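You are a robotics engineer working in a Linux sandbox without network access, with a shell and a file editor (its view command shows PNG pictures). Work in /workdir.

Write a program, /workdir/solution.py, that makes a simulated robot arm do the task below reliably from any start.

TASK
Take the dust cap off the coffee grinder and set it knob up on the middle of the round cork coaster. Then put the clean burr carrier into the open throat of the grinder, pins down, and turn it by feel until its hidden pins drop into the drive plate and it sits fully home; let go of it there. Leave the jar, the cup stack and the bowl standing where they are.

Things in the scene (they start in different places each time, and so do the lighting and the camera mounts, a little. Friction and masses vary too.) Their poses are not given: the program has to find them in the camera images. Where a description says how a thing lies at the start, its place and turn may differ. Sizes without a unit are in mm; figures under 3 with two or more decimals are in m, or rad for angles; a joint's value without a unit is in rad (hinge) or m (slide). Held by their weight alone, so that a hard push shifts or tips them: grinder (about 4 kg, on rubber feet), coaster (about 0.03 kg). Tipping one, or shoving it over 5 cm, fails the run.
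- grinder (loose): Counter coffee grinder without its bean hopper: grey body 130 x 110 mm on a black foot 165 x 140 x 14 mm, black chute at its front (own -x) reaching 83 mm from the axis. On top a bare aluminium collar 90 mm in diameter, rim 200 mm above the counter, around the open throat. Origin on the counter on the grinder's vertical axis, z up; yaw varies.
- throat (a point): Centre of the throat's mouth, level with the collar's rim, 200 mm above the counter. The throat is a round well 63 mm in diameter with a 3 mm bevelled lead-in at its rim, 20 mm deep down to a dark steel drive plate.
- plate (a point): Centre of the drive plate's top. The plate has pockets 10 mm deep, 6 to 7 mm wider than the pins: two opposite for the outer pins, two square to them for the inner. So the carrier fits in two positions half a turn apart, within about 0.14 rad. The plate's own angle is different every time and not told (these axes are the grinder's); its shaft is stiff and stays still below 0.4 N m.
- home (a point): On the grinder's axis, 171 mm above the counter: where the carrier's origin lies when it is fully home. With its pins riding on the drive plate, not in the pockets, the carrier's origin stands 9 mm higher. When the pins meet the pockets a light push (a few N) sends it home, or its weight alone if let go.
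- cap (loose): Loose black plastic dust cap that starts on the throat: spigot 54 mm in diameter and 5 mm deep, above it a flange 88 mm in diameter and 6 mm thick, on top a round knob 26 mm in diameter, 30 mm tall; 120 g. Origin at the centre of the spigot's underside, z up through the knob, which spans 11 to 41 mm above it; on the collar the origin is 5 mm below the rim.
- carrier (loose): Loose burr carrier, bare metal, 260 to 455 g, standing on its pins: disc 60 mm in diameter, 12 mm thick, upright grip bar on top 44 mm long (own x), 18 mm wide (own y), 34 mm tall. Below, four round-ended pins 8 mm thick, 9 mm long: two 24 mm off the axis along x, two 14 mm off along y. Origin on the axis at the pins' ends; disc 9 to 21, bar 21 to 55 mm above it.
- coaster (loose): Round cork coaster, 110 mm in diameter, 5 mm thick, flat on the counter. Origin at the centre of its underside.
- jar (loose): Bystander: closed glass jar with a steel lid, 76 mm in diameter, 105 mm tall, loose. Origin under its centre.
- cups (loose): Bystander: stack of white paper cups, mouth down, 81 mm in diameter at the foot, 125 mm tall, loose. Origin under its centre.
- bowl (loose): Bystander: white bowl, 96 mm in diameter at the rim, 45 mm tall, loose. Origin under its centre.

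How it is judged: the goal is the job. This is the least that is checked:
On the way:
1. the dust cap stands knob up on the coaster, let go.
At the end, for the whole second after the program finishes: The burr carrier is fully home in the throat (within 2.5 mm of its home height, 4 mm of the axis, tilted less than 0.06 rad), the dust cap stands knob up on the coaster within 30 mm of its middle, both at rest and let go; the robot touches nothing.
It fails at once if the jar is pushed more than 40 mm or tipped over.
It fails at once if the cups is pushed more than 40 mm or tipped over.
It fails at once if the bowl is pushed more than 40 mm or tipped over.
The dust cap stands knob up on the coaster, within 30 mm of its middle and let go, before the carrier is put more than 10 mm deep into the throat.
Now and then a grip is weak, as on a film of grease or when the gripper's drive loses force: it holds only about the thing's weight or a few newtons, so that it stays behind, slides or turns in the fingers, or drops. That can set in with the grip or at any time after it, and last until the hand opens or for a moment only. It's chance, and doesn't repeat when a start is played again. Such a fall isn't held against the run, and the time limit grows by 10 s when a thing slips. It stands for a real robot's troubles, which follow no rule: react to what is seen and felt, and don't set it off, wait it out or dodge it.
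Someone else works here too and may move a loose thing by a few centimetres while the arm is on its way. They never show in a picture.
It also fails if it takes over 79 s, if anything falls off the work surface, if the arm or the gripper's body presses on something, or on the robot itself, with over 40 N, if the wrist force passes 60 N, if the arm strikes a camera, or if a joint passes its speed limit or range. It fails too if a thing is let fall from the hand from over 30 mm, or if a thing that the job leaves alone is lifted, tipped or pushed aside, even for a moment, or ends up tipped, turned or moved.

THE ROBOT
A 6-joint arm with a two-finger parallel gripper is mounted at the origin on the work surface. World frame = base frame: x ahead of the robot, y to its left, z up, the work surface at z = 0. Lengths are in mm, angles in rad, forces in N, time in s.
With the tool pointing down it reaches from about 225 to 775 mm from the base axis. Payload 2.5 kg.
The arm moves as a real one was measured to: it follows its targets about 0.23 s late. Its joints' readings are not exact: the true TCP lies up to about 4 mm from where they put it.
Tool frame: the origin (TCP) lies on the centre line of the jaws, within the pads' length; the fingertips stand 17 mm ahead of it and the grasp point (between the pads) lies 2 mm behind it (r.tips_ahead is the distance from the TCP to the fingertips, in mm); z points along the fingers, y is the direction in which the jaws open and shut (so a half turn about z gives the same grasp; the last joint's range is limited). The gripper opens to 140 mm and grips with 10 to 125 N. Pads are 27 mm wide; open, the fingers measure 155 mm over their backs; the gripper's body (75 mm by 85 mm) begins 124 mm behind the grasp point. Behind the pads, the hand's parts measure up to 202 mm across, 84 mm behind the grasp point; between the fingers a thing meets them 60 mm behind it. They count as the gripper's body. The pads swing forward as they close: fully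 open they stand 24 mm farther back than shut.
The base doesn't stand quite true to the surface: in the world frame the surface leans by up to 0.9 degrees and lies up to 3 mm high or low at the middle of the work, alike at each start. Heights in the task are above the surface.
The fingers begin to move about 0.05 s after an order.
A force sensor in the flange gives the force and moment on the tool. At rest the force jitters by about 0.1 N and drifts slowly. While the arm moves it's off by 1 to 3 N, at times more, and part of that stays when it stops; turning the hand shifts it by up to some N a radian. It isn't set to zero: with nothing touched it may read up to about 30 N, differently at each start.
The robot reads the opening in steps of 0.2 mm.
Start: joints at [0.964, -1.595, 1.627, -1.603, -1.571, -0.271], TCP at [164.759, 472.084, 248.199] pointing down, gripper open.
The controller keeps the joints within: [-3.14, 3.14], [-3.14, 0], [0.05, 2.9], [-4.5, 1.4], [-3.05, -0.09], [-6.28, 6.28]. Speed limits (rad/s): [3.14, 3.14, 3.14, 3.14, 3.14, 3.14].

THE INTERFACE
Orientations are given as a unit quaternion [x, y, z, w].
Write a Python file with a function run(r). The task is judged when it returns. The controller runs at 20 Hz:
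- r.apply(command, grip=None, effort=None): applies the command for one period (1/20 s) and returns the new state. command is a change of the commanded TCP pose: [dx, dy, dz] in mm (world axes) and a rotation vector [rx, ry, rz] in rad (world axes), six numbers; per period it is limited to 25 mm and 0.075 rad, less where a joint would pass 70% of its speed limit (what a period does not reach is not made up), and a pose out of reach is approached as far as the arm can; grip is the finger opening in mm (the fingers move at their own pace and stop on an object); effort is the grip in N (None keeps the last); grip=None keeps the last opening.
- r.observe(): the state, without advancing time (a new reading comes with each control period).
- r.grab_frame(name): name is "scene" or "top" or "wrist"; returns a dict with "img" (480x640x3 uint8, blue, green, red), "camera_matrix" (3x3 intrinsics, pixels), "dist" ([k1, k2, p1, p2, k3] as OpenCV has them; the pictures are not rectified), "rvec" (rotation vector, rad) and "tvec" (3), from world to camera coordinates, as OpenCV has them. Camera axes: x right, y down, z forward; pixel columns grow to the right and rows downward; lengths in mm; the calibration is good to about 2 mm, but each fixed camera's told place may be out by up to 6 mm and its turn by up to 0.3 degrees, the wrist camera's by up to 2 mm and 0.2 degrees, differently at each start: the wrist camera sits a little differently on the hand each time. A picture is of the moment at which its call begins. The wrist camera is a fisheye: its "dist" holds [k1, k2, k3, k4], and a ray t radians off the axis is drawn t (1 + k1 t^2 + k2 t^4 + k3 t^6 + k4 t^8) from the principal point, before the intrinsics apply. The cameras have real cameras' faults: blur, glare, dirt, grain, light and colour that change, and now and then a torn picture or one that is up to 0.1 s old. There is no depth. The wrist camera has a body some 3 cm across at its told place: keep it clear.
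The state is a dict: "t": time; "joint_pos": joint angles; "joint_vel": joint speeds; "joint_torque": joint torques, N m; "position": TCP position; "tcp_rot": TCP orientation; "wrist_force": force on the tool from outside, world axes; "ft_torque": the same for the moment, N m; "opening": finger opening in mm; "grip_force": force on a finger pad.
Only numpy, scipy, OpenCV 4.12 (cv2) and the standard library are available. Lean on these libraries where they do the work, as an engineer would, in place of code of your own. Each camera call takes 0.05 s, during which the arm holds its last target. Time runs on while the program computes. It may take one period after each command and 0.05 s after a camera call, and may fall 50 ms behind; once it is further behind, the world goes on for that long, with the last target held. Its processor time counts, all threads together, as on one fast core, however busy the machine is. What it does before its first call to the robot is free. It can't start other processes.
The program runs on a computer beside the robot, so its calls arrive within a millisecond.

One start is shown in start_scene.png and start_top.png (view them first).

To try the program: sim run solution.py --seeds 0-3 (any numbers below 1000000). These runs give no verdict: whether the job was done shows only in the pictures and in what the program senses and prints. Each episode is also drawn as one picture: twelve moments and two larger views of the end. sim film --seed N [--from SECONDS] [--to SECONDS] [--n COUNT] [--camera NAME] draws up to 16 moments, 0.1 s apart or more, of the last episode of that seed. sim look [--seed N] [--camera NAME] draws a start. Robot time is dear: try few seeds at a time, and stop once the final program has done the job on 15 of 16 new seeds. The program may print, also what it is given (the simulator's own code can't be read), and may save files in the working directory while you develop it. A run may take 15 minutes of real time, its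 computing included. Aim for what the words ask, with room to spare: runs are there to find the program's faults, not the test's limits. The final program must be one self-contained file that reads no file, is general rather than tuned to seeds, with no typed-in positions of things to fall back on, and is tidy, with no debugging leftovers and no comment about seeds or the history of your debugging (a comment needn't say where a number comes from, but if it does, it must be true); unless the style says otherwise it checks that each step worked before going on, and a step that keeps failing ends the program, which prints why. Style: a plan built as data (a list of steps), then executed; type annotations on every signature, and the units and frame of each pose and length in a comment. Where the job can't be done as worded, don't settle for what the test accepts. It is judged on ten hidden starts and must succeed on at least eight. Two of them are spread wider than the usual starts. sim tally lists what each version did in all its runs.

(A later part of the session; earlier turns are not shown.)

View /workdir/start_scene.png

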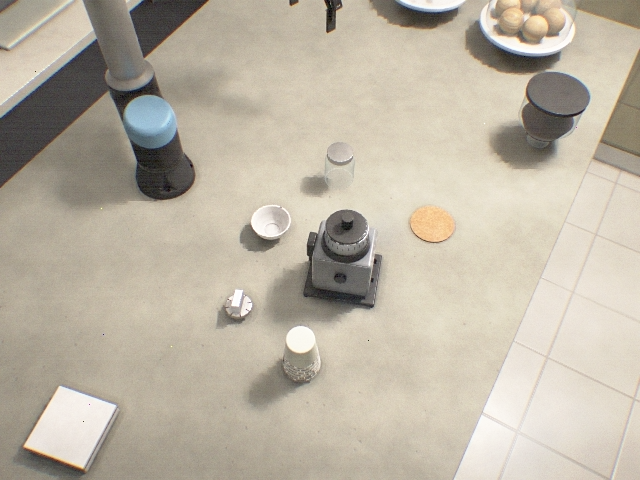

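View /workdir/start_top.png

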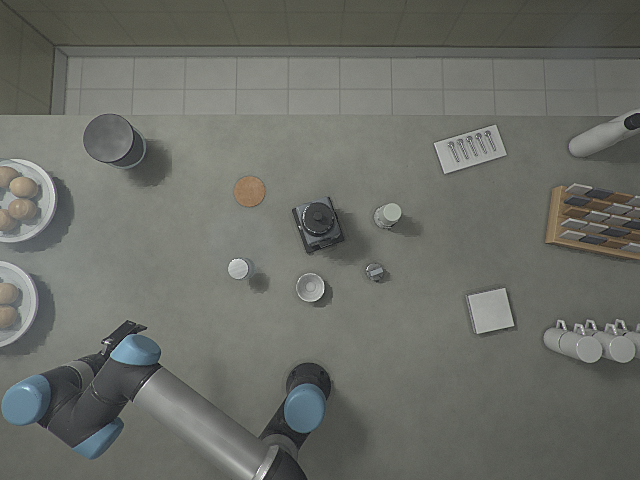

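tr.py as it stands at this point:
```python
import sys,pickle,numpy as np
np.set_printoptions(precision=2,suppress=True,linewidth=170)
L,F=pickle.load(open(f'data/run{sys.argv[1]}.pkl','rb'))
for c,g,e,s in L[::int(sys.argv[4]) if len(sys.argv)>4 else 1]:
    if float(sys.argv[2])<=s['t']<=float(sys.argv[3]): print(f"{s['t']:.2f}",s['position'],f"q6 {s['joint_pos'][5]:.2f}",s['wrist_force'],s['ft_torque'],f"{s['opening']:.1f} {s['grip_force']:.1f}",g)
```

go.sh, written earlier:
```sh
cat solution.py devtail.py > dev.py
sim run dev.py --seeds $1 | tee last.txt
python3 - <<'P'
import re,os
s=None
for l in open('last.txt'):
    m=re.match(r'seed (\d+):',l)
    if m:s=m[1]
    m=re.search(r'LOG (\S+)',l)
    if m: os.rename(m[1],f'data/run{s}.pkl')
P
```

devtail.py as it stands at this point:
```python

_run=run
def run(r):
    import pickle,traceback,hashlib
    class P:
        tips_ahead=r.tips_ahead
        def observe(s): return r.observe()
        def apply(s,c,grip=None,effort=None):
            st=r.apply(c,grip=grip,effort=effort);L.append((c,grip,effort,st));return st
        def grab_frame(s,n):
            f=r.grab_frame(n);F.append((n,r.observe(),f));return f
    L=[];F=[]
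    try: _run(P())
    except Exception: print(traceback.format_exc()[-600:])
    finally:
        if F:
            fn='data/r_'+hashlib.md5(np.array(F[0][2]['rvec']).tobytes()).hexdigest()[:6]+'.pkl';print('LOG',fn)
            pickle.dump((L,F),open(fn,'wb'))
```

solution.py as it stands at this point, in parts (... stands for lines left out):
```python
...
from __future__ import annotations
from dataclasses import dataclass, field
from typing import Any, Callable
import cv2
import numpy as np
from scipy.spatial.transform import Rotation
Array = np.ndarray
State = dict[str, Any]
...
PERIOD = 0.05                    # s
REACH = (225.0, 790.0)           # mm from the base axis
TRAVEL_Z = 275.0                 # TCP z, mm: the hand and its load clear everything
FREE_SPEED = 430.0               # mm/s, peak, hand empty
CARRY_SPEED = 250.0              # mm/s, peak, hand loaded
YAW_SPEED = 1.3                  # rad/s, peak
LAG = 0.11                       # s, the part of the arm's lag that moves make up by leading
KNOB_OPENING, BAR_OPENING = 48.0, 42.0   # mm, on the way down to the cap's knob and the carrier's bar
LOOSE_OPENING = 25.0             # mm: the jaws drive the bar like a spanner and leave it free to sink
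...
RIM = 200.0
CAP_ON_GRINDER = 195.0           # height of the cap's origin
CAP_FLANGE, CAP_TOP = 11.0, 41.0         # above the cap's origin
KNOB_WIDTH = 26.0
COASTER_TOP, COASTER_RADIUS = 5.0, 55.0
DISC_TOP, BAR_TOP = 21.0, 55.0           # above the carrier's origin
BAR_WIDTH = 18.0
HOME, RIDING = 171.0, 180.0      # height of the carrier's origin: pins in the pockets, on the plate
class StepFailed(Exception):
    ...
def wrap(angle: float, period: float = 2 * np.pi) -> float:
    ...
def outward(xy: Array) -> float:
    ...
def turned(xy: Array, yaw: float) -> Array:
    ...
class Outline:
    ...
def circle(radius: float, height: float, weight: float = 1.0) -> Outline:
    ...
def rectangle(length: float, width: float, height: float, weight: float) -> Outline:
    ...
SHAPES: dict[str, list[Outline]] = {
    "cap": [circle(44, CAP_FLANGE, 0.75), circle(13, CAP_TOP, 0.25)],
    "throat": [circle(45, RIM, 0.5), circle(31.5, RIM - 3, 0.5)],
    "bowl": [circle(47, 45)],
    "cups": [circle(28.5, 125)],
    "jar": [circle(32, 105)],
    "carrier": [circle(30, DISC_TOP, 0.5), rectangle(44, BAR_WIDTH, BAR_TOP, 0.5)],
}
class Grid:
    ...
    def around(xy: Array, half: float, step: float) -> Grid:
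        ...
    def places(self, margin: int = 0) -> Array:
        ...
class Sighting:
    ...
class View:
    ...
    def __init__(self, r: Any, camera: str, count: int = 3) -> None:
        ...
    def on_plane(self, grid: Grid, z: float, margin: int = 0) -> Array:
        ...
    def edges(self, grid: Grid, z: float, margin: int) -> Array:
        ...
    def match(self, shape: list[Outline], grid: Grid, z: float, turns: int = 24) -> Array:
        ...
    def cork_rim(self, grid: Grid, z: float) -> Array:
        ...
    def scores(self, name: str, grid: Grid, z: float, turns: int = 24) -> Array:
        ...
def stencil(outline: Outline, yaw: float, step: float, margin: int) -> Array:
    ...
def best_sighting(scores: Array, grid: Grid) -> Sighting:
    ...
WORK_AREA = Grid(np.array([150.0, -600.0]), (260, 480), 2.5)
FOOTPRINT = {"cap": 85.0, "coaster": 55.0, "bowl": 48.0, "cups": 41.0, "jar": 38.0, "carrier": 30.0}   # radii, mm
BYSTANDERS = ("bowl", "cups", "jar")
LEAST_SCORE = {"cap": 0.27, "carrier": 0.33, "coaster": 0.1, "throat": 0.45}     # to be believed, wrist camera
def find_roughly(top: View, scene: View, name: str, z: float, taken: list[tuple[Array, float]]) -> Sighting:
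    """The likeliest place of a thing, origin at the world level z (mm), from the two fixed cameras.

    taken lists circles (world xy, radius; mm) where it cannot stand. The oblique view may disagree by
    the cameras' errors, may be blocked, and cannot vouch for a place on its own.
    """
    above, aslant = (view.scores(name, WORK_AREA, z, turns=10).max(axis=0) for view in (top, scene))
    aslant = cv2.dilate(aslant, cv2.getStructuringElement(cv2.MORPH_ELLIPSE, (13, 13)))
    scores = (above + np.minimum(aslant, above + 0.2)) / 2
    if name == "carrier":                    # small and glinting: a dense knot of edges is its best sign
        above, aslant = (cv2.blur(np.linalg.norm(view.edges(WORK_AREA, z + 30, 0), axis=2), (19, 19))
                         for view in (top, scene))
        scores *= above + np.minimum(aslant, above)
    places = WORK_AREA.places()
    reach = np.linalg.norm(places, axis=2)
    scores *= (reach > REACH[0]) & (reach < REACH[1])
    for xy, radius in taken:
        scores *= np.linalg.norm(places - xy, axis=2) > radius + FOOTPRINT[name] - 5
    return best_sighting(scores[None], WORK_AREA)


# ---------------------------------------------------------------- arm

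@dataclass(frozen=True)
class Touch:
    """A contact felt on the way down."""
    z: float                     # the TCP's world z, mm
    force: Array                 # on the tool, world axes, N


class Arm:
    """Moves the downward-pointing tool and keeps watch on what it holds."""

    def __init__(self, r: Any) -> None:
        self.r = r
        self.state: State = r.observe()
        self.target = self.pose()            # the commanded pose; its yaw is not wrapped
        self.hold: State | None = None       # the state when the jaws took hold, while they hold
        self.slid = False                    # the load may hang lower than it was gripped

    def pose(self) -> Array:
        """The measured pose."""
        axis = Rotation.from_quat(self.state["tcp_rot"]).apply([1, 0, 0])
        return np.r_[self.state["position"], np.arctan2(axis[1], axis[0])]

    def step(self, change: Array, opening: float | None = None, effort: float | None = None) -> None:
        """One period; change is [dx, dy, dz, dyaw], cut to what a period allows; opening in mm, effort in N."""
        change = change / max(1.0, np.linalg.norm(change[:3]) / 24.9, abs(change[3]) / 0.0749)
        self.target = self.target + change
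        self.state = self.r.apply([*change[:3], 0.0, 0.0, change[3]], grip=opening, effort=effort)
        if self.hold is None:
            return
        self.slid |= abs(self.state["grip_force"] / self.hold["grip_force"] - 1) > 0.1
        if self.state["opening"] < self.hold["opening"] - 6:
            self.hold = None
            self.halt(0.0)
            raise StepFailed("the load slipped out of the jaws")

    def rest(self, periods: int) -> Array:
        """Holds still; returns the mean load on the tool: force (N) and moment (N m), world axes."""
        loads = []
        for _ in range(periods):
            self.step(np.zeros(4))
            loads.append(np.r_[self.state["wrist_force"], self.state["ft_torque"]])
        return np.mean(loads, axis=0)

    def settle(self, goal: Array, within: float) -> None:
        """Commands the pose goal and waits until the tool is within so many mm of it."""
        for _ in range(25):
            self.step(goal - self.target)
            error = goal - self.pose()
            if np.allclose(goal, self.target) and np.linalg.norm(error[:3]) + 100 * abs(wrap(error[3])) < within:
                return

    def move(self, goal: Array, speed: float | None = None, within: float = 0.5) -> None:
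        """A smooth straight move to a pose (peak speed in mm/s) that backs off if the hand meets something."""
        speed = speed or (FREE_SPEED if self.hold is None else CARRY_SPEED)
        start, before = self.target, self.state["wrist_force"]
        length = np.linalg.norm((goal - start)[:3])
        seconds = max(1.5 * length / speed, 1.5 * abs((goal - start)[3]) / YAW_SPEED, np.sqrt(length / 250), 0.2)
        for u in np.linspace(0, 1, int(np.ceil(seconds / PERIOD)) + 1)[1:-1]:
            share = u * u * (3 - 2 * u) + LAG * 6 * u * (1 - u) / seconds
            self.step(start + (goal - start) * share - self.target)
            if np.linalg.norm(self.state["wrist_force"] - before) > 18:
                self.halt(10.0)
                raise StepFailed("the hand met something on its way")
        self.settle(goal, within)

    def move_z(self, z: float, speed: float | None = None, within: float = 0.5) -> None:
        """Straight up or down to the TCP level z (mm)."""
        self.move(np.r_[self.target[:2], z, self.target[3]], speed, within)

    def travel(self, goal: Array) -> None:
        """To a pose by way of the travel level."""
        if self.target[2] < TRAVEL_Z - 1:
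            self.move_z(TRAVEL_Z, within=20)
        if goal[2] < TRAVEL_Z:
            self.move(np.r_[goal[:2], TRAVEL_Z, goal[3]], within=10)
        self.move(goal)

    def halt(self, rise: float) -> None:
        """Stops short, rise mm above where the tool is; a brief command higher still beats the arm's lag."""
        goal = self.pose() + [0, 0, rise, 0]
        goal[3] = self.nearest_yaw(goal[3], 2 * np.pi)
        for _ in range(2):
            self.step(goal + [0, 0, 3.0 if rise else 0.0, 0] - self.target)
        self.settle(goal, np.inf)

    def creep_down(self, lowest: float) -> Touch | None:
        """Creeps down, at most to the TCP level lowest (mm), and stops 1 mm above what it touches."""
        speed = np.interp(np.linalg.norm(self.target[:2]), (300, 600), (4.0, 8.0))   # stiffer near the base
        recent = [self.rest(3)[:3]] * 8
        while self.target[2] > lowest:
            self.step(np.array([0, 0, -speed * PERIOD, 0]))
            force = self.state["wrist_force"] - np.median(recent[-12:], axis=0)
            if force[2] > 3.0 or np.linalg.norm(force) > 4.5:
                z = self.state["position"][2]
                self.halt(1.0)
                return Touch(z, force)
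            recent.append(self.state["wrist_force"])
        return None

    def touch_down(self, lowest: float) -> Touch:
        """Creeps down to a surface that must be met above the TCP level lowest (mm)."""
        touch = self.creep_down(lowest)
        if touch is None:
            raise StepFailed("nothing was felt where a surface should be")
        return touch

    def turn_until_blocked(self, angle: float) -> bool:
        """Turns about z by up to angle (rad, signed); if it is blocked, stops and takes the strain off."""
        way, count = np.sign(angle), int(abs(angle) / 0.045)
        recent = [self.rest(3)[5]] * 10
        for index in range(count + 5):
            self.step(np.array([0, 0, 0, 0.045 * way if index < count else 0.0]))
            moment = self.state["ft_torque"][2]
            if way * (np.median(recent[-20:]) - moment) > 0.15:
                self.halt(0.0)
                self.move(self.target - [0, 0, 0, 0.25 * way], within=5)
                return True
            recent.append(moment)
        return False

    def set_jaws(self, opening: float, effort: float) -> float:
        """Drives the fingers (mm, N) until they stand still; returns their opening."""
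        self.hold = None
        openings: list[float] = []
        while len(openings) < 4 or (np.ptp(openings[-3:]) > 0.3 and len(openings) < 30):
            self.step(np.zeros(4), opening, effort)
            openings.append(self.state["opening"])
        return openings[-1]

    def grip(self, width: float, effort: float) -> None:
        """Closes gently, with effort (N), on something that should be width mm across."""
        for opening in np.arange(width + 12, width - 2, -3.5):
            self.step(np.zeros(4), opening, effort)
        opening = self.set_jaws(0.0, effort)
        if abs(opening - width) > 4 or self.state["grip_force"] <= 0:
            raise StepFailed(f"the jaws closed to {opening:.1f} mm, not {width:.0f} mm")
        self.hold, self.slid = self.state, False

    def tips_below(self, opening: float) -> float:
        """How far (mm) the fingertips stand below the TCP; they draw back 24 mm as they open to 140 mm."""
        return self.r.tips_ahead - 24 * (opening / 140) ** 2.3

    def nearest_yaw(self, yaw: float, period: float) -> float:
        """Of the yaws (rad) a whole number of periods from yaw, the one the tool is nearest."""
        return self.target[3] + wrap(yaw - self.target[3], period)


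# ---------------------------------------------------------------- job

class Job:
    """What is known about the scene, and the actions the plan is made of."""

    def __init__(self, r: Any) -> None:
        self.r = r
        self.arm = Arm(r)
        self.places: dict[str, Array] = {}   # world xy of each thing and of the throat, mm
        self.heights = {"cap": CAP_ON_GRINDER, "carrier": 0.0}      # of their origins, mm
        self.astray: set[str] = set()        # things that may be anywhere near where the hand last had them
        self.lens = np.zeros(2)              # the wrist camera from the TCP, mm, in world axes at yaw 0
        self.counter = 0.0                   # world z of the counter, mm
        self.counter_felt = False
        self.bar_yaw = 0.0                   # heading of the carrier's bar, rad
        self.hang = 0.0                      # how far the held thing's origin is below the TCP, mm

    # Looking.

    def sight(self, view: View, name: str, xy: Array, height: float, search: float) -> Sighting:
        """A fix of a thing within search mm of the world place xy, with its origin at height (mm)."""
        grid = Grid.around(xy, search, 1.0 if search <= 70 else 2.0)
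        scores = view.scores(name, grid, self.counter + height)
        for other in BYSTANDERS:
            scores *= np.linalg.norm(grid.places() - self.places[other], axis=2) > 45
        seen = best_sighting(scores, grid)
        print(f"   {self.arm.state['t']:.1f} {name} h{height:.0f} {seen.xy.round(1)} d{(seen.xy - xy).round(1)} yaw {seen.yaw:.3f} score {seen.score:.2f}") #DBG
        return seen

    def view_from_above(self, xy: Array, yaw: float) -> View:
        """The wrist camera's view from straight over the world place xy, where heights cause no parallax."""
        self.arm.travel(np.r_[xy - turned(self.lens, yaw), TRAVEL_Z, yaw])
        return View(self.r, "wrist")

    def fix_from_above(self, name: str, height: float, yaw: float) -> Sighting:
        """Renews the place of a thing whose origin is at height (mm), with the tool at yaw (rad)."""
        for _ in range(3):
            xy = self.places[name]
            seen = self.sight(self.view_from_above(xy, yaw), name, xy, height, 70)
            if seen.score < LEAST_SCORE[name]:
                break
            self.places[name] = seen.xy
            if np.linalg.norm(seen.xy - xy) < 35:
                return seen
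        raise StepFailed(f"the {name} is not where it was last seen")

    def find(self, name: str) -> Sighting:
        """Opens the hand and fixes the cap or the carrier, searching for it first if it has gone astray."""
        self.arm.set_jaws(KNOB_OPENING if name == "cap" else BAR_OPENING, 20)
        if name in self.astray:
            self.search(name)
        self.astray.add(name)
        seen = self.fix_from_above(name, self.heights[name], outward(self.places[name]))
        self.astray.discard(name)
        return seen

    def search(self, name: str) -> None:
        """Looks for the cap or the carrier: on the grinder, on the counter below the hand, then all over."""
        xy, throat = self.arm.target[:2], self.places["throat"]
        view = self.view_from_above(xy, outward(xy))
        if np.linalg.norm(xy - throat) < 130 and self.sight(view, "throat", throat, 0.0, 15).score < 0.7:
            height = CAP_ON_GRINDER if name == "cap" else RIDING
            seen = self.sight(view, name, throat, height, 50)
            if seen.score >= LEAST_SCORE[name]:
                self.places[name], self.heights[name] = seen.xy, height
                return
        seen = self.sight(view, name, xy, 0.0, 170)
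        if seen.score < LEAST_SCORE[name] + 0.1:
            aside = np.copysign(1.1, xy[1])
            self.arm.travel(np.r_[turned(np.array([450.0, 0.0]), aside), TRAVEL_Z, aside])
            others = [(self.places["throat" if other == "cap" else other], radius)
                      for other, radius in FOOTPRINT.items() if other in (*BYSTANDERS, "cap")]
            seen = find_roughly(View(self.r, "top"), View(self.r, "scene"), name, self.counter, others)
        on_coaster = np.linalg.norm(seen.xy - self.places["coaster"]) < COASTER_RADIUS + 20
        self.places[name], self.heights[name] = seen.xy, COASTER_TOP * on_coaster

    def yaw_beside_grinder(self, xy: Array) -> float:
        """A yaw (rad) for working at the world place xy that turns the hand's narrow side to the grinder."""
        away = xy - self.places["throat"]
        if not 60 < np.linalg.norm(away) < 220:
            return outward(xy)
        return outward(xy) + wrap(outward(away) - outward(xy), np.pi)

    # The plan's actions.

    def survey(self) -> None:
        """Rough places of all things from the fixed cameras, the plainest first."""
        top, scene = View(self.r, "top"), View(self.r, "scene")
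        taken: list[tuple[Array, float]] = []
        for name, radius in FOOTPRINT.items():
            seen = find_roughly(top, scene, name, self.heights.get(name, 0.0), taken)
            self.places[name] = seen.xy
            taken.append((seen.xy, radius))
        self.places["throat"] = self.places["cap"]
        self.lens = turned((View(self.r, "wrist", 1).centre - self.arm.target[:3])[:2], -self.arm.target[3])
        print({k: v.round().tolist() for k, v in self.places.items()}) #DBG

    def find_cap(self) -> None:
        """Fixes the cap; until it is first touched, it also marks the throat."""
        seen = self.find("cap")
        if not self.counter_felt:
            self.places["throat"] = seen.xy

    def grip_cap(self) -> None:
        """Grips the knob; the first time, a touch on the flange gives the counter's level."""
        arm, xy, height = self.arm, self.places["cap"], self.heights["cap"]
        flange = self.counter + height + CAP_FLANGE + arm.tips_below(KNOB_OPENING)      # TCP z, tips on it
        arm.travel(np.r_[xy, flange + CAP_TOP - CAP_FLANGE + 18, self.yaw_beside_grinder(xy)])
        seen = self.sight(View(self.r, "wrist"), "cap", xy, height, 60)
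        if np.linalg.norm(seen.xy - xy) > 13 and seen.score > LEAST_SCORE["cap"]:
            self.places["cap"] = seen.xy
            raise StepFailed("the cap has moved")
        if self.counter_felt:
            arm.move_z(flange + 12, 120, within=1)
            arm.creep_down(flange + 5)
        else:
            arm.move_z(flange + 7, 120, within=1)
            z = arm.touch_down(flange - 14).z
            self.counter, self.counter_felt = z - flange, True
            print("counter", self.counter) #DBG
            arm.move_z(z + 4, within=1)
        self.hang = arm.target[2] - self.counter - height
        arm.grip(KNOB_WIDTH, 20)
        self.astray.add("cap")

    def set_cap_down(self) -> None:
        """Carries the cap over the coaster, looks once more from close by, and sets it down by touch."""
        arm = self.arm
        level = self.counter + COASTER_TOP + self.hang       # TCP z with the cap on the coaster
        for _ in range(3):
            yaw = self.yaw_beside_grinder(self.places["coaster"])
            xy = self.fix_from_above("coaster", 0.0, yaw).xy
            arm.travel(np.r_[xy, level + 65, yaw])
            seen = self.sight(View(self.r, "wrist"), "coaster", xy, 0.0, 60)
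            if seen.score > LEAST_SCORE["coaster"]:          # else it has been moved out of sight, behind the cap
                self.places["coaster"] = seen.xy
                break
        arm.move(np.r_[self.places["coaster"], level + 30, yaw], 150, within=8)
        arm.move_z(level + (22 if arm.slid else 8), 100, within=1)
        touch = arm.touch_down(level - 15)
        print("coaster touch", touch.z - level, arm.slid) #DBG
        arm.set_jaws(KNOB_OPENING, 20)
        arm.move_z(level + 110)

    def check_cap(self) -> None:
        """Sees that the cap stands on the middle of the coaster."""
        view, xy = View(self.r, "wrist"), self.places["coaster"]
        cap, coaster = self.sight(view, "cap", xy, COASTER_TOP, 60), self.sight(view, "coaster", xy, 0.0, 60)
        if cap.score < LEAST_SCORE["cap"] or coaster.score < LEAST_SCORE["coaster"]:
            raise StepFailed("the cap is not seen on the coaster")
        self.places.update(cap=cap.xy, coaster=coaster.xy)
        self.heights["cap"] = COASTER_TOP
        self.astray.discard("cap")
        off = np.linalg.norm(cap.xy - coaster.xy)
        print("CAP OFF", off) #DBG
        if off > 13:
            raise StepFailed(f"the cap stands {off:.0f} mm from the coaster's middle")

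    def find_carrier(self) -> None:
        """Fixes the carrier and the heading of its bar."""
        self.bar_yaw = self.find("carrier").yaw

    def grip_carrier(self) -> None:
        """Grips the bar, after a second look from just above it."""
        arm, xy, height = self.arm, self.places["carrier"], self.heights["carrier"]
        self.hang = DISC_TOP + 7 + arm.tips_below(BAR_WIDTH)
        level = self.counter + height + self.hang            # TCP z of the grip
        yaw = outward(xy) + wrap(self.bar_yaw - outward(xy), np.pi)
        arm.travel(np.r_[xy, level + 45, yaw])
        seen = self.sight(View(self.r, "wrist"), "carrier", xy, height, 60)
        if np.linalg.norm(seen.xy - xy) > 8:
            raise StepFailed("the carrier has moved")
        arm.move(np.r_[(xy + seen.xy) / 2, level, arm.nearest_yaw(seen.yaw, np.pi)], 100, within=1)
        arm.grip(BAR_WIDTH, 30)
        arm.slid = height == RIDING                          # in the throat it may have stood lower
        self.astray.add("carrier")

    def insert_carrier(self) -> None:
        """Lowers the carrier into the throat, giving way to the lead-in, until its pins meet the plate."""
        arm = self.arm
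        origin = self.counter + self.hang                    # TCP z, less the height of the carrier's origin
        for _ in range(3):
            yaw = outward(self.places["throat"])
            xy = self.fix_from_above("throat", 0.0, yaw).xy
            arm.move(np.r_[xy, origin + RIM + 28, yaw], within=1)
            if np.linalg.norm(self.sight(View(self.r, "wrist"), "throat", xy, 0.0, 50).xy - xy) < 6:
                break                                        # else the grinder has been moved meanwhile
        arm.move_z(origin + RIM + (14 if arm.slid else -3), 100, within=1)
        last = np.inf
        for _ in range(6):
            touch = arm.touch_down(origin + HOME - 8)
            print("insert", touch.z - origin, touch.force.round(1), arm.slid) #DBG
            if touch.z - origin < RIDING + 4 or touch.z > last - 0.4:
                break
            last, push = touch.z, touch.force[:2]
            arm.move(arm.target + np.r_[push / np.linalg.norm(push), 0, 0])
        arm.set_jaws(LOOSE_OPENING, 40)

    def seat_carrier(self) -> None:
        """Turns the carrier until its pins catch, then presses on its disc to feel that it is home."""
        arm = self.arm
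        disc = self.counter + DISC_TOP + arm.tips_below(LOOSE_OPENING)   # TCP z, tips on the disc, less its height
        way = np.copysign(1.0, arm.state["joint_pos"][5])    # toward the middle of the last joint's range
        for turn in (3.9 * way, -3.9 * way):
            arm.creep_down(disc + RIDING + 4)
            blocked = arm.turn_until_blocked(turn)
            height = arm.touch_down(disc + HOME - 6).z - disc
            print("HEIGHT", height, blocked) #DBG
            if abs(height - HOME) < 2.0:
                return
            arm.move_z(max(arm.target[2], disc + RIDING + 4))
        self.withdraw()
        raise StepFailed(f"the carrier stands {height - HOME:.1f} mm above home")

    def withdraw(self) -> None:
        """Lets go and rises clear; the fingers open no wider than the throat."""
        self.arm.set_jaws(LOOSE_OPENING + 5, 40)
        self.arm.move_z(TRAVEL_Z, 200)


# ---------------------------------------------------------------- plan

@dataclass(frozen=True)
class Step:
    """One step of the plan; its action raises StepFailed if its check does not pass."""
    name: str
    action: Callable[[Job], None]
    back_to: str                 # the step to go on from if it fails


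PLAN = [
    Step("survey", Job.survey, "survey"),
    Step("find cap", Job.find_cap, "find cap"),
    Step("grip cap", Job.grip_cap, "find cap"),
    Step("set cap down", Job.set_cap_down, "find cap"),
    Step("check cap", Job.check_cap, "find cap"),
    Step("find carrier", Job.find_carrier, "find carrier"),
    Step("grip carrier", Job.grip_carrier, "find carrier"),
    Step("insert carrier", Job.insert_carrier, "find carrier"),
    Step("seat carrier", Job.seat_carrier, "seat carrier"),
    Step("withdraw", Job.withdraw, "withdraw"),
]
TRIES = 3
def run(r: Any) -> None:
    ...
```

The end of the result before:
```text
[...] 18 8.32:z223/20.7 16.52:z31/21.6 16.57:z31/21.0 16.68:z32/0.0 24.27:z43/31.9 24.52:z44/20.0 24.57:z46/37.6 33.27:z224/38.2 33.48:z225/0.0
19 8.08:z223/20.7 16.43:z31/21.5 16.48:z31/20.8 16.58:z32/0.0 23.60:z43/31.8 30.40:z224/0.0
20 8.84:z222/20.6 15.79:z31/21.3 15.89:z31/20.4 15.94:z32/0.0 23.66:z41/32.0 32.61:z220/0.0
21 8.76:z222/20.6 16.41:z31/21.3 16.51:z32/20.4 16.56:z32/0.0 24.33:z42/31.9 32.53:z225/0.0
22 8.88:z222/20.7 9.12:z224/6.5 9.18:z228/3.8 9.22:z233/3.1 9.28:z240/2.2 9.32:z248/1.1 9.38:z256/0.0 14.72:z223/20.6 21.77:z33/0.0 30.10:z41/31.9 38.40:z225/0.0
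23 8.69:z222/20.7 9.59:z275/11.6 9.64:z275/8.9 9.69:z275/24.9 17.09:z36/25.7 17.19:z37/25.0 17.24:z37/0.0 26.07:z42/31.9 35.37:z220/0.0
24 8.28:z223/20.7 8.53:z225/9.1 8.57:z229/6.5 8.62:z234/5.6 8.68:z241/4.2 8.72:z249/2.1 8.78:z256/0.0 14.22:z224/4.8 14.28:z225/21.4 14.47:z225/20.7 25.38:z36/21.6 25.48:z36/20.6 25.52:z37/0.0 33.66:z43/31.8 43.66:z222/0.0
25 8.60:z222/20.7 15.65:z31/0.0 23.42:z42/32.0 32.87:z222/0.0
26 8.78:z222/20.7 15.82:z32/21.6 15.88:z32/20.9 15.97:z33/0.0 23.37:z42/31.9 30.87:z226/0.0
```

```bash
cd /workdir; grep -A28 "^seed 12:" last.txt | cut -c1-150; python3 tr.py 12 34.2 40 2
```

```bash
cd /workdir; cat > turns.py <<'E'
import pickle,numpy as np,sys
for k in sys.argv[1:]:
  L,F=pickle.load(open(f'data/run{k}.pkl','rb'))
  I=[i for i,l in enumerate(L) if abs(abs(l[0][5])-.045)<1e-9]
  if not I: continue
  i0=I[0];j=i0
  while j+1 in I:j+=1
  z=np.mean([np.r_[l[3]['wrist_force'],l[3]['ft_torque']] for l in L[i0-3:i0]],0)
  T=np.array([np.r_[l[3]['wrist_force'],l[3]['ft_torque']]-z for l in L[i0:j+5]])
  print(k,len(T),'Tz',' '.join(f'{100*abs(t):.0f}' for t in T[:,5][::-1][:40][::-1]),'| Fmax %.1f'%np.hypot(T[:-6,0],T[:-6,1]).max(initial=0), 'Mxy %.2f'%np.hypot(T[:-6,3],T[:-6,4]).max(initial=0))
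E
python3 turns.py $(seq 3 26)
```

```text
seed 12: ran (70.44 s, 0.79 s of it while the program computed)
  peaks (forces smoothed over 0.04 s; joint_speed as a share of its limit): {'wrist_N': 8.46, 'joint_speed': 0.45}
  printed:
    {'cap': [695.0, -57.0], 'coaster': [524.0, -385.0], 'bowl': [581.0, 317.0], 'cups': [480.0, -41.0], 'jar': [466.0, -205.0], 'carrier': [361.0, 270
       4.6 cap h195 [696.1 -60.4] d[ 1.  -3.1] yaw 0.000 score 0.63
       5.7 cap h195 [701.3 -60. ] d[5.2 0.4] yaw 0.000 score 0.40
    counter -3.4360848626653535
       12.0 coaster h0 [ 526.6 -387.3] d[ 2.9 -2.6] yaw 0.000 score 0.44
       14.0 coaster h0 [ 528.7 -390.3] d[ 2.  -3.1] yaw 0.000 score 0.31
    coaster touch -1.3587722014774997 False
       17.9 cap h5 [ 529.8 -390.8] d[ 1.1 -0.5] yaw 0.000 score 0.73
       17.9 coaster h0 [ 526.6 -389.9] d[-2.1  0.4] yaw 0.000 score 0.45
    CAP OFF 3.366527916810362
       21.6 carrier h0 [359.1 268.8] d[-2.1 -1. ] yaw 3.010 score 0.64
       23.9 carrier h0 [356.2 267.9] d[-3.  -0.9] yaw 3.010 score 0.40
       29.7 throat h0 [696.5 -59.9] d[0.4 0.5] yaw 0.000 score 0.90
       30.7 throat h0 [697.6 -59.6] d[1.2 0.3] yaw 0.000 score 0.32
    insert 177.5541931089501 [-0.8  0.2  3.2] False
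    HEIGHT 179.3637733255073 True
    HEIGHT 179.28222615499396 True
    41.4 s: 'seat carrier' failed: the carrier stands 8.3 mm above home
    HEIGHT 179.19771619706836 True
    HEIGHT 179.1144623443491 True
    55.3 s: 'seat carrier' failed: the carrier stands 8.1 mm above home
    HEIGHT 179.20661649733947 True
    HEIGHT 179.17409917737476 True
    69.1 s: 'seat carrier' failed: the carrier stands 8.2 mm above home
    Giving up: 'seat carrier' failed 3 times.
    LOG data/r_0769a6.pkl
34.24 [696.44 -59.95 218.76] q6 -0.19 [ 2.7  12.23 -0.64] [-0.55  0.49  0.08] 16.8 31.9 None
34.34 [696.32 -59.92 219.31] q6 -0.19 [ 3.84 12.01 -6.65] [-0.66  0.05  0.07] 16.8 31.3 None
34.44 [696.44 -59.98 220.17] q6 -0.19 [ 3.74 11.72 -2.08] [-0.6   0.18  0.06] 24.1 0.0 25.0
34.54 [696.44 -59.93 220.25] q6 -0.19 [ 3.86 11.62 -2.49] [-0.59  0.2   0.06] 25.0 0.0 25.0
34.64 [696.41 -59.9  220.04] q6 -0.19 [ 3.87 11.92 -2.66] [-0.61  0.2   0.06] 25.0 0.0 None
34.74 [696.39 -59.93 219.95] q6 -0.19 [ 3.77 11.61 -2.39] [-0.6   0.21  0.06] 25.0 0.0 None
34.84 [696.4  -59.94 219.89] q6 -0.19 [ 4.11 11.69 -2.35] [-0.6   0.2   0.05] 25.0 0.0 None
34.94 [696.42 -59.92 219.65] q6 -0.19 [ 3.85 11.82 -2.27] [-0.59  0.21  0.06] 25.0 0.0 None
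35.04 [696.39 -59.9  219.08] q6 -0.19 [ 3.78 11.86 -2.61] [-0.59  0.19  0.06] 25.0 0.0 None
35.14 [696.38 -59.92 218.48] q6 -0.19 [ 3.93 11.69 -2.2 ] [-0.6   0.22  0.05] 25.0 0.0 None
35.24 [696.4  -59.89 218.14] q6 -0.19 [ 4.09 11.3  -2.42] [-0.59  0.2   0.05] 25.0 0.0 None
35.34 [696.39 -59.92 218.03] q6 -0.16 [ 3.76 12.01 -2.16] [-0.61  0.2   0.08] 25.0 0.0 None
35.44 [696.42 -59.9  217.96] q6 -0.10 [ 4.18 12.41 -1.97] [-0.6   0.22  0.11] 25.0 0.0 None
35.54 [696.4  -59.88 217.95] q6 -0.02 [ 4.03 13.08 -1.9 ] [-0.61  0.23  0.14] 25.0 0.0 None
35.64 [696.44 -59.93 217.94] q6 0.06 [ 4.28 11.36 -1.83] [-0.73  0.23  0.18] 25.0 0.3 None
35.74 [696.4  -59.93 217.93] q6 0.15 [ 4.03 11.09 -2.59] [-0.62  0.28  0.21] 25.0 0.4 None
35.84 [696.39 -59.9  217.92] q6 0.20 [ 4.73 11.89 -2.37] [-0.59  0.31  0.21] 25.0 0.4 None
35.94 [696.4  -59.97 217.93] q6 0.17 [ 4.24 12.32 -2.23] [-0.59  0.24  0.22] 25.0 0.0 None
36.04 [696.4  -59.97 217.9 ] q6 0.08 [ 4.14 12.66 -2.15] [-0.59  0.23  0.17] 25.0 0.0 None
36.14 [696.39 -59.95 217.91] q6 -0.03 [ 4.63 12.49 -2.93] [-0.62  0.24  0.14] 25.0 0.0 None
36.24 [696.4  -59.97 217.9 ] q6 -0.10 [ 3.93 12.5  -1.96] [-0.62  0.22  0.11] 25.0 0.0 None
36.34 [696.41 -59.96 217.94] q6 -0.13 [ 4.09 12.38 -2.96] [-0.62  0.22  0.1 ] 25.0 0.0 None
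36.44 [696.42 -59.97 217.94] q6 -0.14 [ 3.85 12.62 -2.5 ] [-0.61  0.2   0.1 ] 25.0 0.0 None
36.54 [696.41 -59.98 217.79] q6 -0.14 [ 3.85 12.14 -2.16] [-0.6   0.21  0.08] 25.0 0.0 None
36.64 [696.41 -59.99 217.38] q6 -0.14 [ 4.13 11.88 -2.06] [-0.59  0.2   0.07] 25.0 0.0 None
36.74 [696.43 -59.98 216.8 ] q6 -0.14 [ 4.62 11.98 -2.39] [-0.59  0.22  0.07] 25.0 0.0 None
36.84 [696.41 -59.98 216.02] q6 -0.14 [ 3.95 11.89 -2.53] [-0.6   0.21  0.07] 25.0 0.0 None
36.94 [696.42 -59.98 215.27] q6 -0.14 [ 4.6  12.14 -2.45] [-0.59  0.22  0.08] 25.0 0.0 None
37.04 [696.4  -59.98 214.45] q6 -0.14 [ 3.68 12.29 -2.06] [-0.6   0.21  0.08] 25.0 0.0 None
37.14 [696.43 -59.95 213.66] q6 -0.14 [ 3.53 12.96 -0.5 ] [-0.36  0.3   0.1 ] 25.0 0.9 None
37.24 [696.49 -59.91 213.34] q6 -0.14 [ 1.95 13.08  5.11] [-0.2   0.95  0.08] 25.0 3.7 None
37.34 [696.42 -59.88 213.95] q6 -0.14 [ 4.01 11.7  -2.42] [-0.6   0.21  0.07] 25.0 0.0 None
37.44 [696.48 -59.94 214.99] q6 -0.14 [ 3.7  11.92 -2.37] [-0.59  0.2   0.09] 25.0 0.0 None
37.54 [696.45 -59.93 216.47] q6 -0.14 [ 3.77 12.32 -2.34] [-0.61  0.21  0.08] 25.0 0.0 None
37.64 [696.51 -59.96 217.74] q6 -0.14 [ 3.69 12.16 -2.3 ] [-0.61  0.22  0.08] 25.0 0.0 None
37.74 [696.51 -59.93 217.98] q6 -0.14 [ 3.88 11.84 -2.41] [-0.6   0.22  0.07] 25.0 0.0 None
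37.84 [696.48 -59.94 218.08] q6 -0.14 [ 3.95 11.89 -2.46] [-0.59  0.21  0.07] 25.0 0.0 None
37.94 [696.47 -59.96 218.08] q6 -0.14 [ 3.86 11.9  -2.58] [-0.6   0.22  0.08] 25.0 0.0 None
38.04 [696.48 -59.94 218.11] q6 -0.15 [ 3.74 11.68 -2.81] [-0.6   0.21  0.08] 25.0 0.0 None
38.14 [696.47 -59.9  218.1 ] q6 -0.18 [ 3.87 12.83 -2.78] [-0.62  0.22  0.07] 25.0 0.0 None
38.24 [696.47 -59.93 218.12] q6 -0.24 [ 3.77 12.15 -2.57] [-0.6   0.2   0.03] 25.0 0.0 None
38.34 [696.48 -59.95 218.1 ] q6 -0.31 [ 4.46 12.4  -2.37] [-0.6   0.09 -0.01] 25.0 0.6 None
38.44 [696.52 -59.95 218.1 ] q6 -0.40 [ 3.72 12.18 -2.09] [-0.64  0.03 -0.04] 25.0 0.5 None
38.54 [696.51 -59.93 218.1 ] q6 -0.49 [ 4.   11.61 -2.96] [-0.66  0.03 -0.08] 25.0 0.5 None
38.64 [696.53 -59.97 218.12] q6 -0.57 [ 3.17 12.17 -2.43] [-0.62  0.08 -0.11] 25.0 0.4 None
38.74 [696.49 -59.92 218.08] q6 -0.57 [ 3.58 11.71 -2.2 ] [-0.62  0.13 -0.09] 25.0 0.0 None
38.84 [696.49 -59.92 218.04] q6 -0.51 [ 3.12 11.12 -2.55] [-0.58  0.17 -0.08] 25.0 0.0 None
38.94 [696.51 -59.97 218.06] q6 -0.41 [ 2.96 11.22 -2.8 ] [-0.61  0.18 -0.02] 25.0 0.0 None
39.04 [696.54 -59.97 218.09] q6 -0.30 [ 3.66 11.64 -2.3 ] [-0.61  0.18  0.01] 25.0 0.0 None
39.14 [696.53 -59.94 218.1 ] q6 -0.26 [ 3.8  12.1  -2.22] [-0.62  0.2   0.04] 25.0 0.0 None
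39.24 [696.52 -59.93 218.07] q6 -0.25 [ 3.65 11.98 -2.45] [-0.61  0.19  0.04] 25.0 0.0 None
39.34 [696.54 -59.95 218.07] q6 -0.24 [ 3.48 12.12 -1.97] [-0.6   0.19  0.05] 25.0 0.0 None
39.44 [696.53 -59.94 217.8 ] q6 -0.24 [ 3.64 12.28 -2.32] [-0.6   0.19  0.04] 25.0 0.0 None
39.54 [696.53 -59.95 217.24] q6 -0.24 [ 3.43 12.16 -2.45] [-0.61  0.19  0.05] 25.0 0.0 None
39.64 [696.55 -59.95 216.59] q6 -0.24 [ 3.48 12.   -2.25] [-0.6   0.19  0.05] 25.0 0.0 None
39.74 [696.52 -59.95 215.83] q6 -0.24 [ 3.61 12.26 -2.19] [-0.62  0.2   0.05] 25.0 0.0 None
39.84 [696.53 -59.96 215.05] q6 -0.24 [ 3.72 12.17 -2.53] [-0.61  0.19  0.05] 25.0 0.0 None
39.94 [696.53 -59.95 214.28] q6 -0.24 [ 3.37 11.92 -2.09] [-0.62  0.21  0.04] 25.0 0.0 None
```

```text
3 67 Tz 4 4 3 4 3 3 4 3 3 3 3 4 3 3 3 3 3 2 3 3 3 3 3 3 3 1 2 1 2 2 2 2 2 1 5 19 45 41 40 31 | Fmax 3.1 Mxy 0.43
4 47 Tz 1 2 3 3 4 5 5 5 5 6 6 6 7 7 7 7 7 8 8 9 9 10 9 10 10 9 9 9 9 11 11 12 13 12 13 27 57 52 52 41 | Fmax 6.4 Mxy 0.44
5 75 Tz 62 64 65 66 66 66 68 69 71 70 70 71 71 70 70 70 70 70 67 67 66 66 65 64 64 62 59 59 58 57 55 56 54 51 50 47 45 43 43 44 | Fmax 5.8 Mxy 0.39
6 36 Tz 0 0 0 1 0 0 1 0 1 1 0 2 1 2 1 2 2 2 3 3 5 5 5 6 7 7 8 10 11 13 13 23 49 56 56 46 | Fmax 4.5 Mxy 0.22
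7 26 Tz 0 1 0 0 1 1 1 1 1 2 2 2 2 3 3 2 1 1 1 2 7 40 38 37 35 26 | Fmax 2.2 Mxy 0.21
8 31 Tz 0 0 1 0 0 1 0 0 1 1 1 0 2 2 1 0 1 1 2 3 3 3 3 4 4 5 24 49 46 45 35 | Fmax 5.5 Mxy 0.30
9 33 Tz 0 1 0 1 0 0 1 2 1 2 2 3 3 3 2 1 1 2 0 0 0 0 0 0 0 0 2 1 25 39 36 35 26 | Fmax 3.0 Mxy 0.23
10 47 Tz 10 12 11 12 14 15 17 18 20 22 22 23 25 27 27 28 30 30 32 31 32 31 30 32 33 36 35 36 34 34 31 31 29 31 29 14 15 14 12 0 | Fmax 4.3 Mxy 0.76
11 38 Tz 0 0 1 0 0 0 1 0 1 0 0 0 1 1 1 1 1 2 1 2 2 3 5 6 7 6 5 7 6 6 7 7 2 13 30 29 28 18 | Fmax 2.6 Mxy 0.24
12 15 Tz 1 0 3 3 4 5 6 9 10 13 16 16 17 15 16 | Fmax 1.3 Mxy 0.12
13 19 Tz 0 1 1 1 1 1 2 2 1 4 5 6 6 9 18 50 50 49 39 | Fmax 1.2 Mxy 0.11
14 48 Tz 2 3 4 3 5 6 5 6 6 7 8 8 9 10 11 11 13 15 13 15 14 15 15 17 17 15 15 15 15 16 18 19 20 23 25 39 59 60 59 49 | Fmax 2.1 Mxy 0.81
15 47 Tz 5 3 3 3 2 3 4 5 5 5 5 5 7 6 6 7 8 8 8 8 7 7 9 6 9 9 10 10 9 9 7 7 7 6 6 9 38 34 32 22 | Fmax 4.0 Mxy 0.44
16 51 Tz 1 2 4 5 5 7 6 5 5 8 8 9 11 9 10 12 10 12 12 12 13 14 13 15 16 16 15 14 15 16 16 16 17 14 2 29 25 24 23 13 | Fmax 6.8 Mxy 0.78
17 30 Tz 1 1 1 1 1 2 3 2 2 4 3 5 7 10 9 12 14 16 17 18 18 20 22 20 12 11 10 6 5 5 | Fmax 3.0 Mxy 0.60
18 31 Tz 0 0 2 0 2 2 3 5 4 4 5 6 8 8 8 12 14 15 16 17 19 19 21 20 20 15 14 13 12 10 0 | Fmax 2.8 Mxy 0.48
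19 64 Tz 2 3 3 3 4 5 5 7 7 7 8 8 9 10 11 12 13 13 14 14 15 16 17 19 20 20 21 21 21 22 23 22 22 20 6 18 16 14 12 2 | Fmax 2.8 Mxy 1.06
20 39 Tz 1 1 2 1 1 1 1 1 1 1 2 2 1 1 2 1 1 2 1 2 2 3 3 5 7 7 9 9 10 10 12 11 12 8 9 25 22 21 11 | Fmax 6.4 Mxy 0.40
21 13 Tz 0 1 1 3 5 5 5 6 20 46 47 48 37 | Fmax 1.2 Mxy 0.16
22 72 Tz 7 6 6 5 4 3 5 1 1 1 1 2 2 3 4 7 7 8 9 11 12 12 14 15 17 18 17 19 19 24 23 25 26 29 31 35 48 70 70 58 | Fmax 5.2 Mxy 1.20
23 79 Tz 51 53 54 57 59 63 65 69 73 74 76 78 80 81 85 87 90 93 95 95 97 99 102 104 108 110 112 113 113 112 113 112 114 116 111 75 76 78 79 88 | Fmax 12.5 Mxy 0.79
24 14 Tz 0 1 1 0 0 0 1 7 15 41 42 39 38 28 | Fmax 1.9 Mxy 0.47
25 41 Tz 0 0 0 1 1 2 0 2 3 4 4 4 5 5 6 6 5 6 6 7 6 7 7 7 7 6 7 7 8 7 8 7 7 11 11 24 53 48 46 36 | Fmax 1.7 Mxy 0.40
26 27 Tz 0 0 1 1 0 1 1 1 2 2 3 4 4 3 8 8 5 8 10 8 10 0 29 31 28 26 17 | Fmax 1.0 Mxy 0.16
```

```bash
cd /workdir; cat > turns2.py <<'E'
import pickle,numpy as np,sys
for k in sys.argv[1:]:
  L,F=pickle.load(open(f'data/run{k}.pkl','rb'))
  I=[i for i,l in enumerate(L) if abs(abs(l[0][5])-.045)<1e-9]
  i0=I[0];j=i0
  while j+1 in I:j+=1
  g=np.array([l[3]['grip_force'] for l in L[i0:j+3]]);T=np.array([l[3]['ft_torque'][2] for l in L[i0-3:j+3]]);d=-np.sign(L[i0][0][5])*(T[3:]-T[:-3])
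  print(k,'pad before %.1f'%g[:-5].max(),g[-5:].round(1),'dT before %.2f'%d[:-5].max(),d[-5:].round(2))
E
python3 turns2.py $(seq 3 26)
```

```text
3 pad before 0.6 [0.2 0.9 3.9 9.1 8.7] dT before 0.03 [-0.01  0.03  0.17  0.43  0.36]
4 pad before 0.6 [0.3 0.4 3.2 9.  8.3] dT before 0.03 [0.01 0.01 0.14 0.45 0.39]
5 pad before 0.4 [0.  0.  0.2 0.2 0.1] dT before 0.05 [0.04 0.05 0.07 0.06 0.07]
6 pad before 0.5 [0.5 0.5 3.  7.4 8.9] dT before 0.04 [0.05 0.04 0.13 0.35 0.43]
7 pad before 0.3 [0.2 2.5 9.4 9.  8.8] dT before 0.01 [-0.01  0.09  0.41  0.41  0.29]
8 pad before 0.4 [0.2 0.4 4.1 9.2 8.6] dT before 0.02 [0.02 0.03 0.19 0.44 0.41]
9 pad before 0.5 [0.2 0.6 5.8 8.5 8.3] dT before 0.02 [-0.01  0.01  0.24  0.41  0.36]
10 pad before 0.8 [0.4 0.4 3.2 8.4 8.4] dT before 0.05 [0.01 0.02 0.15 0.46 0.43]
11 pad before 0.5 [0.2 2.  5.5 9.2 9.1] dT before 0.01 [-0.02  0.05  0.21  0.38  0.31]
12 pad before 0.0 [0.1 0.3 0.6 0.4 0.4] dT before 0.05 [0.05 0.07 0.07 0.06 0.05]
13 pad before 0.4 [0.3 0.3 2.8 8.7 8.7] dT before 0.05 [0.02 0.03 0.12 0.45 0.41]
14 pad before 1.1 [0.6 1.3 4.8 9.6 9.7] dT before 0.04 [0.05 0.05 0.19 0.36 0.35]
15 pad before 0.7 [0.4 0.3 3.9 9.3 8.7] dT before 0.04 [0.01 0.01 0.16 0.44 0.4 ]
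16 pad before 0.7 [0.6 3.2 9.  8.4 8.2] dT before 0.02 [0.02 0.13 0.46 0.39 0.26]
17 pad before 0.7 [1.2 4.2 9.2 9.2 9. ] dT before 0.01 [-0.01  0.08  0.34  0.29  0.18]
18 pad before 0.6 [0.6 3.  8.4 9.  8.8] dT before 0.02 [-0.01  0.06  0.34  0.34  0.28]
19 pad before 0.6 [1.  4.  8.9 8.5 8.4] dT before 0.02 [0.03 0.16 0.4  0.36 0.2 ]
20 pad before 0.5 [0.3 1.7 5.5 8.8 8.6] dT before 0.02 [-0.03  0.04  0.2   0.37  0.3 ]
21 pad before 0.3 [0.5 0.3 3.3 8.5 8.4] dT before 0.06 [0.02 0.01 0.16 0.42 0.41]
22 pad before 0.6 [0.2 0.6 1.  4.  8.5] dT before 0.07 [0.06 0.06 0.09 0.2  0.4 ]
23 pad before 0.9 [0.4 1.6 8.9 8.6 8.4] dT before 0.03 [-0.03  0.01  0.4   0.4   0.33]
24 pad before 0.3 [1.6 3.8 9.1 9.2 9. ] dT before 0.01 [0.06 0.15 0.4  0.35 0.24]
25 pad before 0.8 [1.1 1.  3.8 9.4 8.6] dT before 0.04 [0.03 0.04 0.17 0.42 0.37]
26 pad before 0.5 [0.2 2.7 8.6 8.8 8.6] dT before 0.01 [-0.02  0.1   0.38  0.41  0.28]
```

```bash
cd /workdir; python3 - <<'E'
s=open('solution.py').read()
a=s.index('    def turn_until_blocked');b=s.index('    def set_jaws')
s=s[:a]+'''    def turn_until_blocked(self, angle: float) -> bool:
        """Turns about z by up to angle (rad, signed); if it is blocked, stops and takes the strain off.

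        The block is felt on the finger pads: the wrist sensor's moment drifts too much while the hand turns.
        """
        way, count = np.sign(angle), int(abs(angle) / 0.045)
        for index in range(count + 5):
            self.step(np.array([0, 0, 0, 0.045 * way if index < count else 0.0]))
            if self.state["grip_force"] > 3.5:
                self.halt(0.0)
                self.move(self.target - [0, 0, 0, 0.25 * way], within=5)
                return True
        return False

'''+s[b:]
s=s.replace('''        start, before = self.target, self.state["wrist_force"]
''','''        start, forces = self.target, [self.state["wrist_force"]]
''').replace('''            if np.linalg.norm(self.state["wrist_force"] - before) > 18:
''','''            forces.append(self.state["wrist_force"])
            if np.linalg.norm(forces[-1] - np.median(forces[-16:-1], axis=0)) > 15:
''')
s=s.replace('''        way = np.copysign(1.0, arm.state["joint_pos"][5])    # toward the middle of the last joint's range
        for turn in (3.9 * way, -3.9 * way):
            arm.creep_down(disc + RIDING + 4)
            blocked = arm.turn_until_blocked(turn)
''','''        for _ in range(2):
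            arm.creep_down(disc + RIDING + 4)
            # Half a turn and the jaws' play, toward the middle of the last joint's range.
            blocked = arm.turn_until_blocked(np.copysign(3.9, arm.state["joint_pos"][5]))
''')
s=s.replace('Job.seat_carrier, "seat carrier"','Job.seat_carrier, "find carrier"')
open('solution.py','w').write(s)
d=open('devtail.py').read()
d=d.replace('''            st=r.apply(''','''            if INJ:
                if grip==0.0 and L and L[-1][1]!=0.0: G.append(L[-1][3]['t'])
                if len(G)==INJ[0] and L[-1][3]['t']>G[-1]+INJ[1] and len(N)<4:
                    N.append(1);grip=L[-1][3]['opening']+2.5 if len(N)==1 else None if len(N)<4 else 0.0
                    if len(N)==1: print('INJECT',L[-1][3]['t'],L[-1][3]['position'].round())
            st=r.apply(''').replace("    L=[];F=[]","    L=[];F=[];G=[];N=[]")
open('devtail.py','w').write(d)
E
sed -i 's/^cat solution.py devtail.py > dev.py/cat solution.py devtail.py > dev.py; echo "INJ=${2:-None}" >> dev.py/' go.sh
bash go.sh 12 "(1,2.0)"
```

```text
seed 12: ran (49.31 s, 0.76 s of it while the program computed)
  peaks (forces smoothed over 0.04 s; joint_speed as a share of its limit): {'wrist_N': 7.49, 'joint_speed': 0.45}
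  printed:
    {'cap': [695.0, -57.0], 'coaster': [524.0, -385.0], 'bowl': [581.0, 317.0], 'cups': [480.0, -41.0], 'jar': [466.0, -205.0], 'carrier': [361.0, 270.0], 'throat': [695.0, -57.0]}
       4.5 cap h195 [696.2 -60.3] d[ 1.1 -3. ] yaw 0.000 score 0.63
       5.6 cap h195 [698.  -56.3] d[1.8 4.1] yaw 0.000 score 0.40
    counter -3.4332735479286782
    INJECT 10.7833 [ 558. -222.  275.]
    11.2 s: 'set cap down' failed: the load slipped out of the jaws
       12.4 cap h0 [ 508.3 -277.3] d[-11.4 -10.5] yaw 0.000 score 0.72
       13.0 cap h0 [ 506.7 -276. ] d[-1.6  1.3] yaw 0.000 score 0.73
       14.9 cap h0 [ 507.6 -277. ] d[ 0.9 -1. ] yaw 0.000 score 0.64
       19.5 coaster h0 [ 526.7 -387.7] d[ 3. -3.] yaw 0.000 score 0.44
       21.6 coaster h0 [ 528.5 -390.3] d[ 1.7 -2.7] yaw 0.000 score 0.30
    coaster touch -0.3707394986658592 False
       25.3 cap h5 [ 529.7 -390.7] d[ 1.3 -0.4] yaw 0.000 score 0.72
       25.3 coaster h0 [ 526.6 -390. ] d[-1.9  0.3] yaw 0.000 score 0.47
    CAP OFF 3.2176493072755914
       29.0 carrier h0 [359.1 268.8] d[-2.2 -1. ] yaw 3.008 score 0.62
       31.3 carrier h0 [356.1 267.8] d[-2.9 -1. ] yaw 3.014 score 0.40
       37.1 throat h0 [696.5 -59.9] d[0.3 0.5] yaw 0.000 score 0.90
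       38.0 throat h0 [697.6 -59.9] d[ 1.1 -0. ] yaw 0.000 score 0.33
    insert 177.53019313621027 [-0.4  0.2  3.1] False
    HEIGHT 170.77157458273678 True
    Done after 48.0 s.
    LOG data/r_0769a6.pkl
seed 12 drawn, picture: /workdir/pics/film_56_12.png
1 run
```

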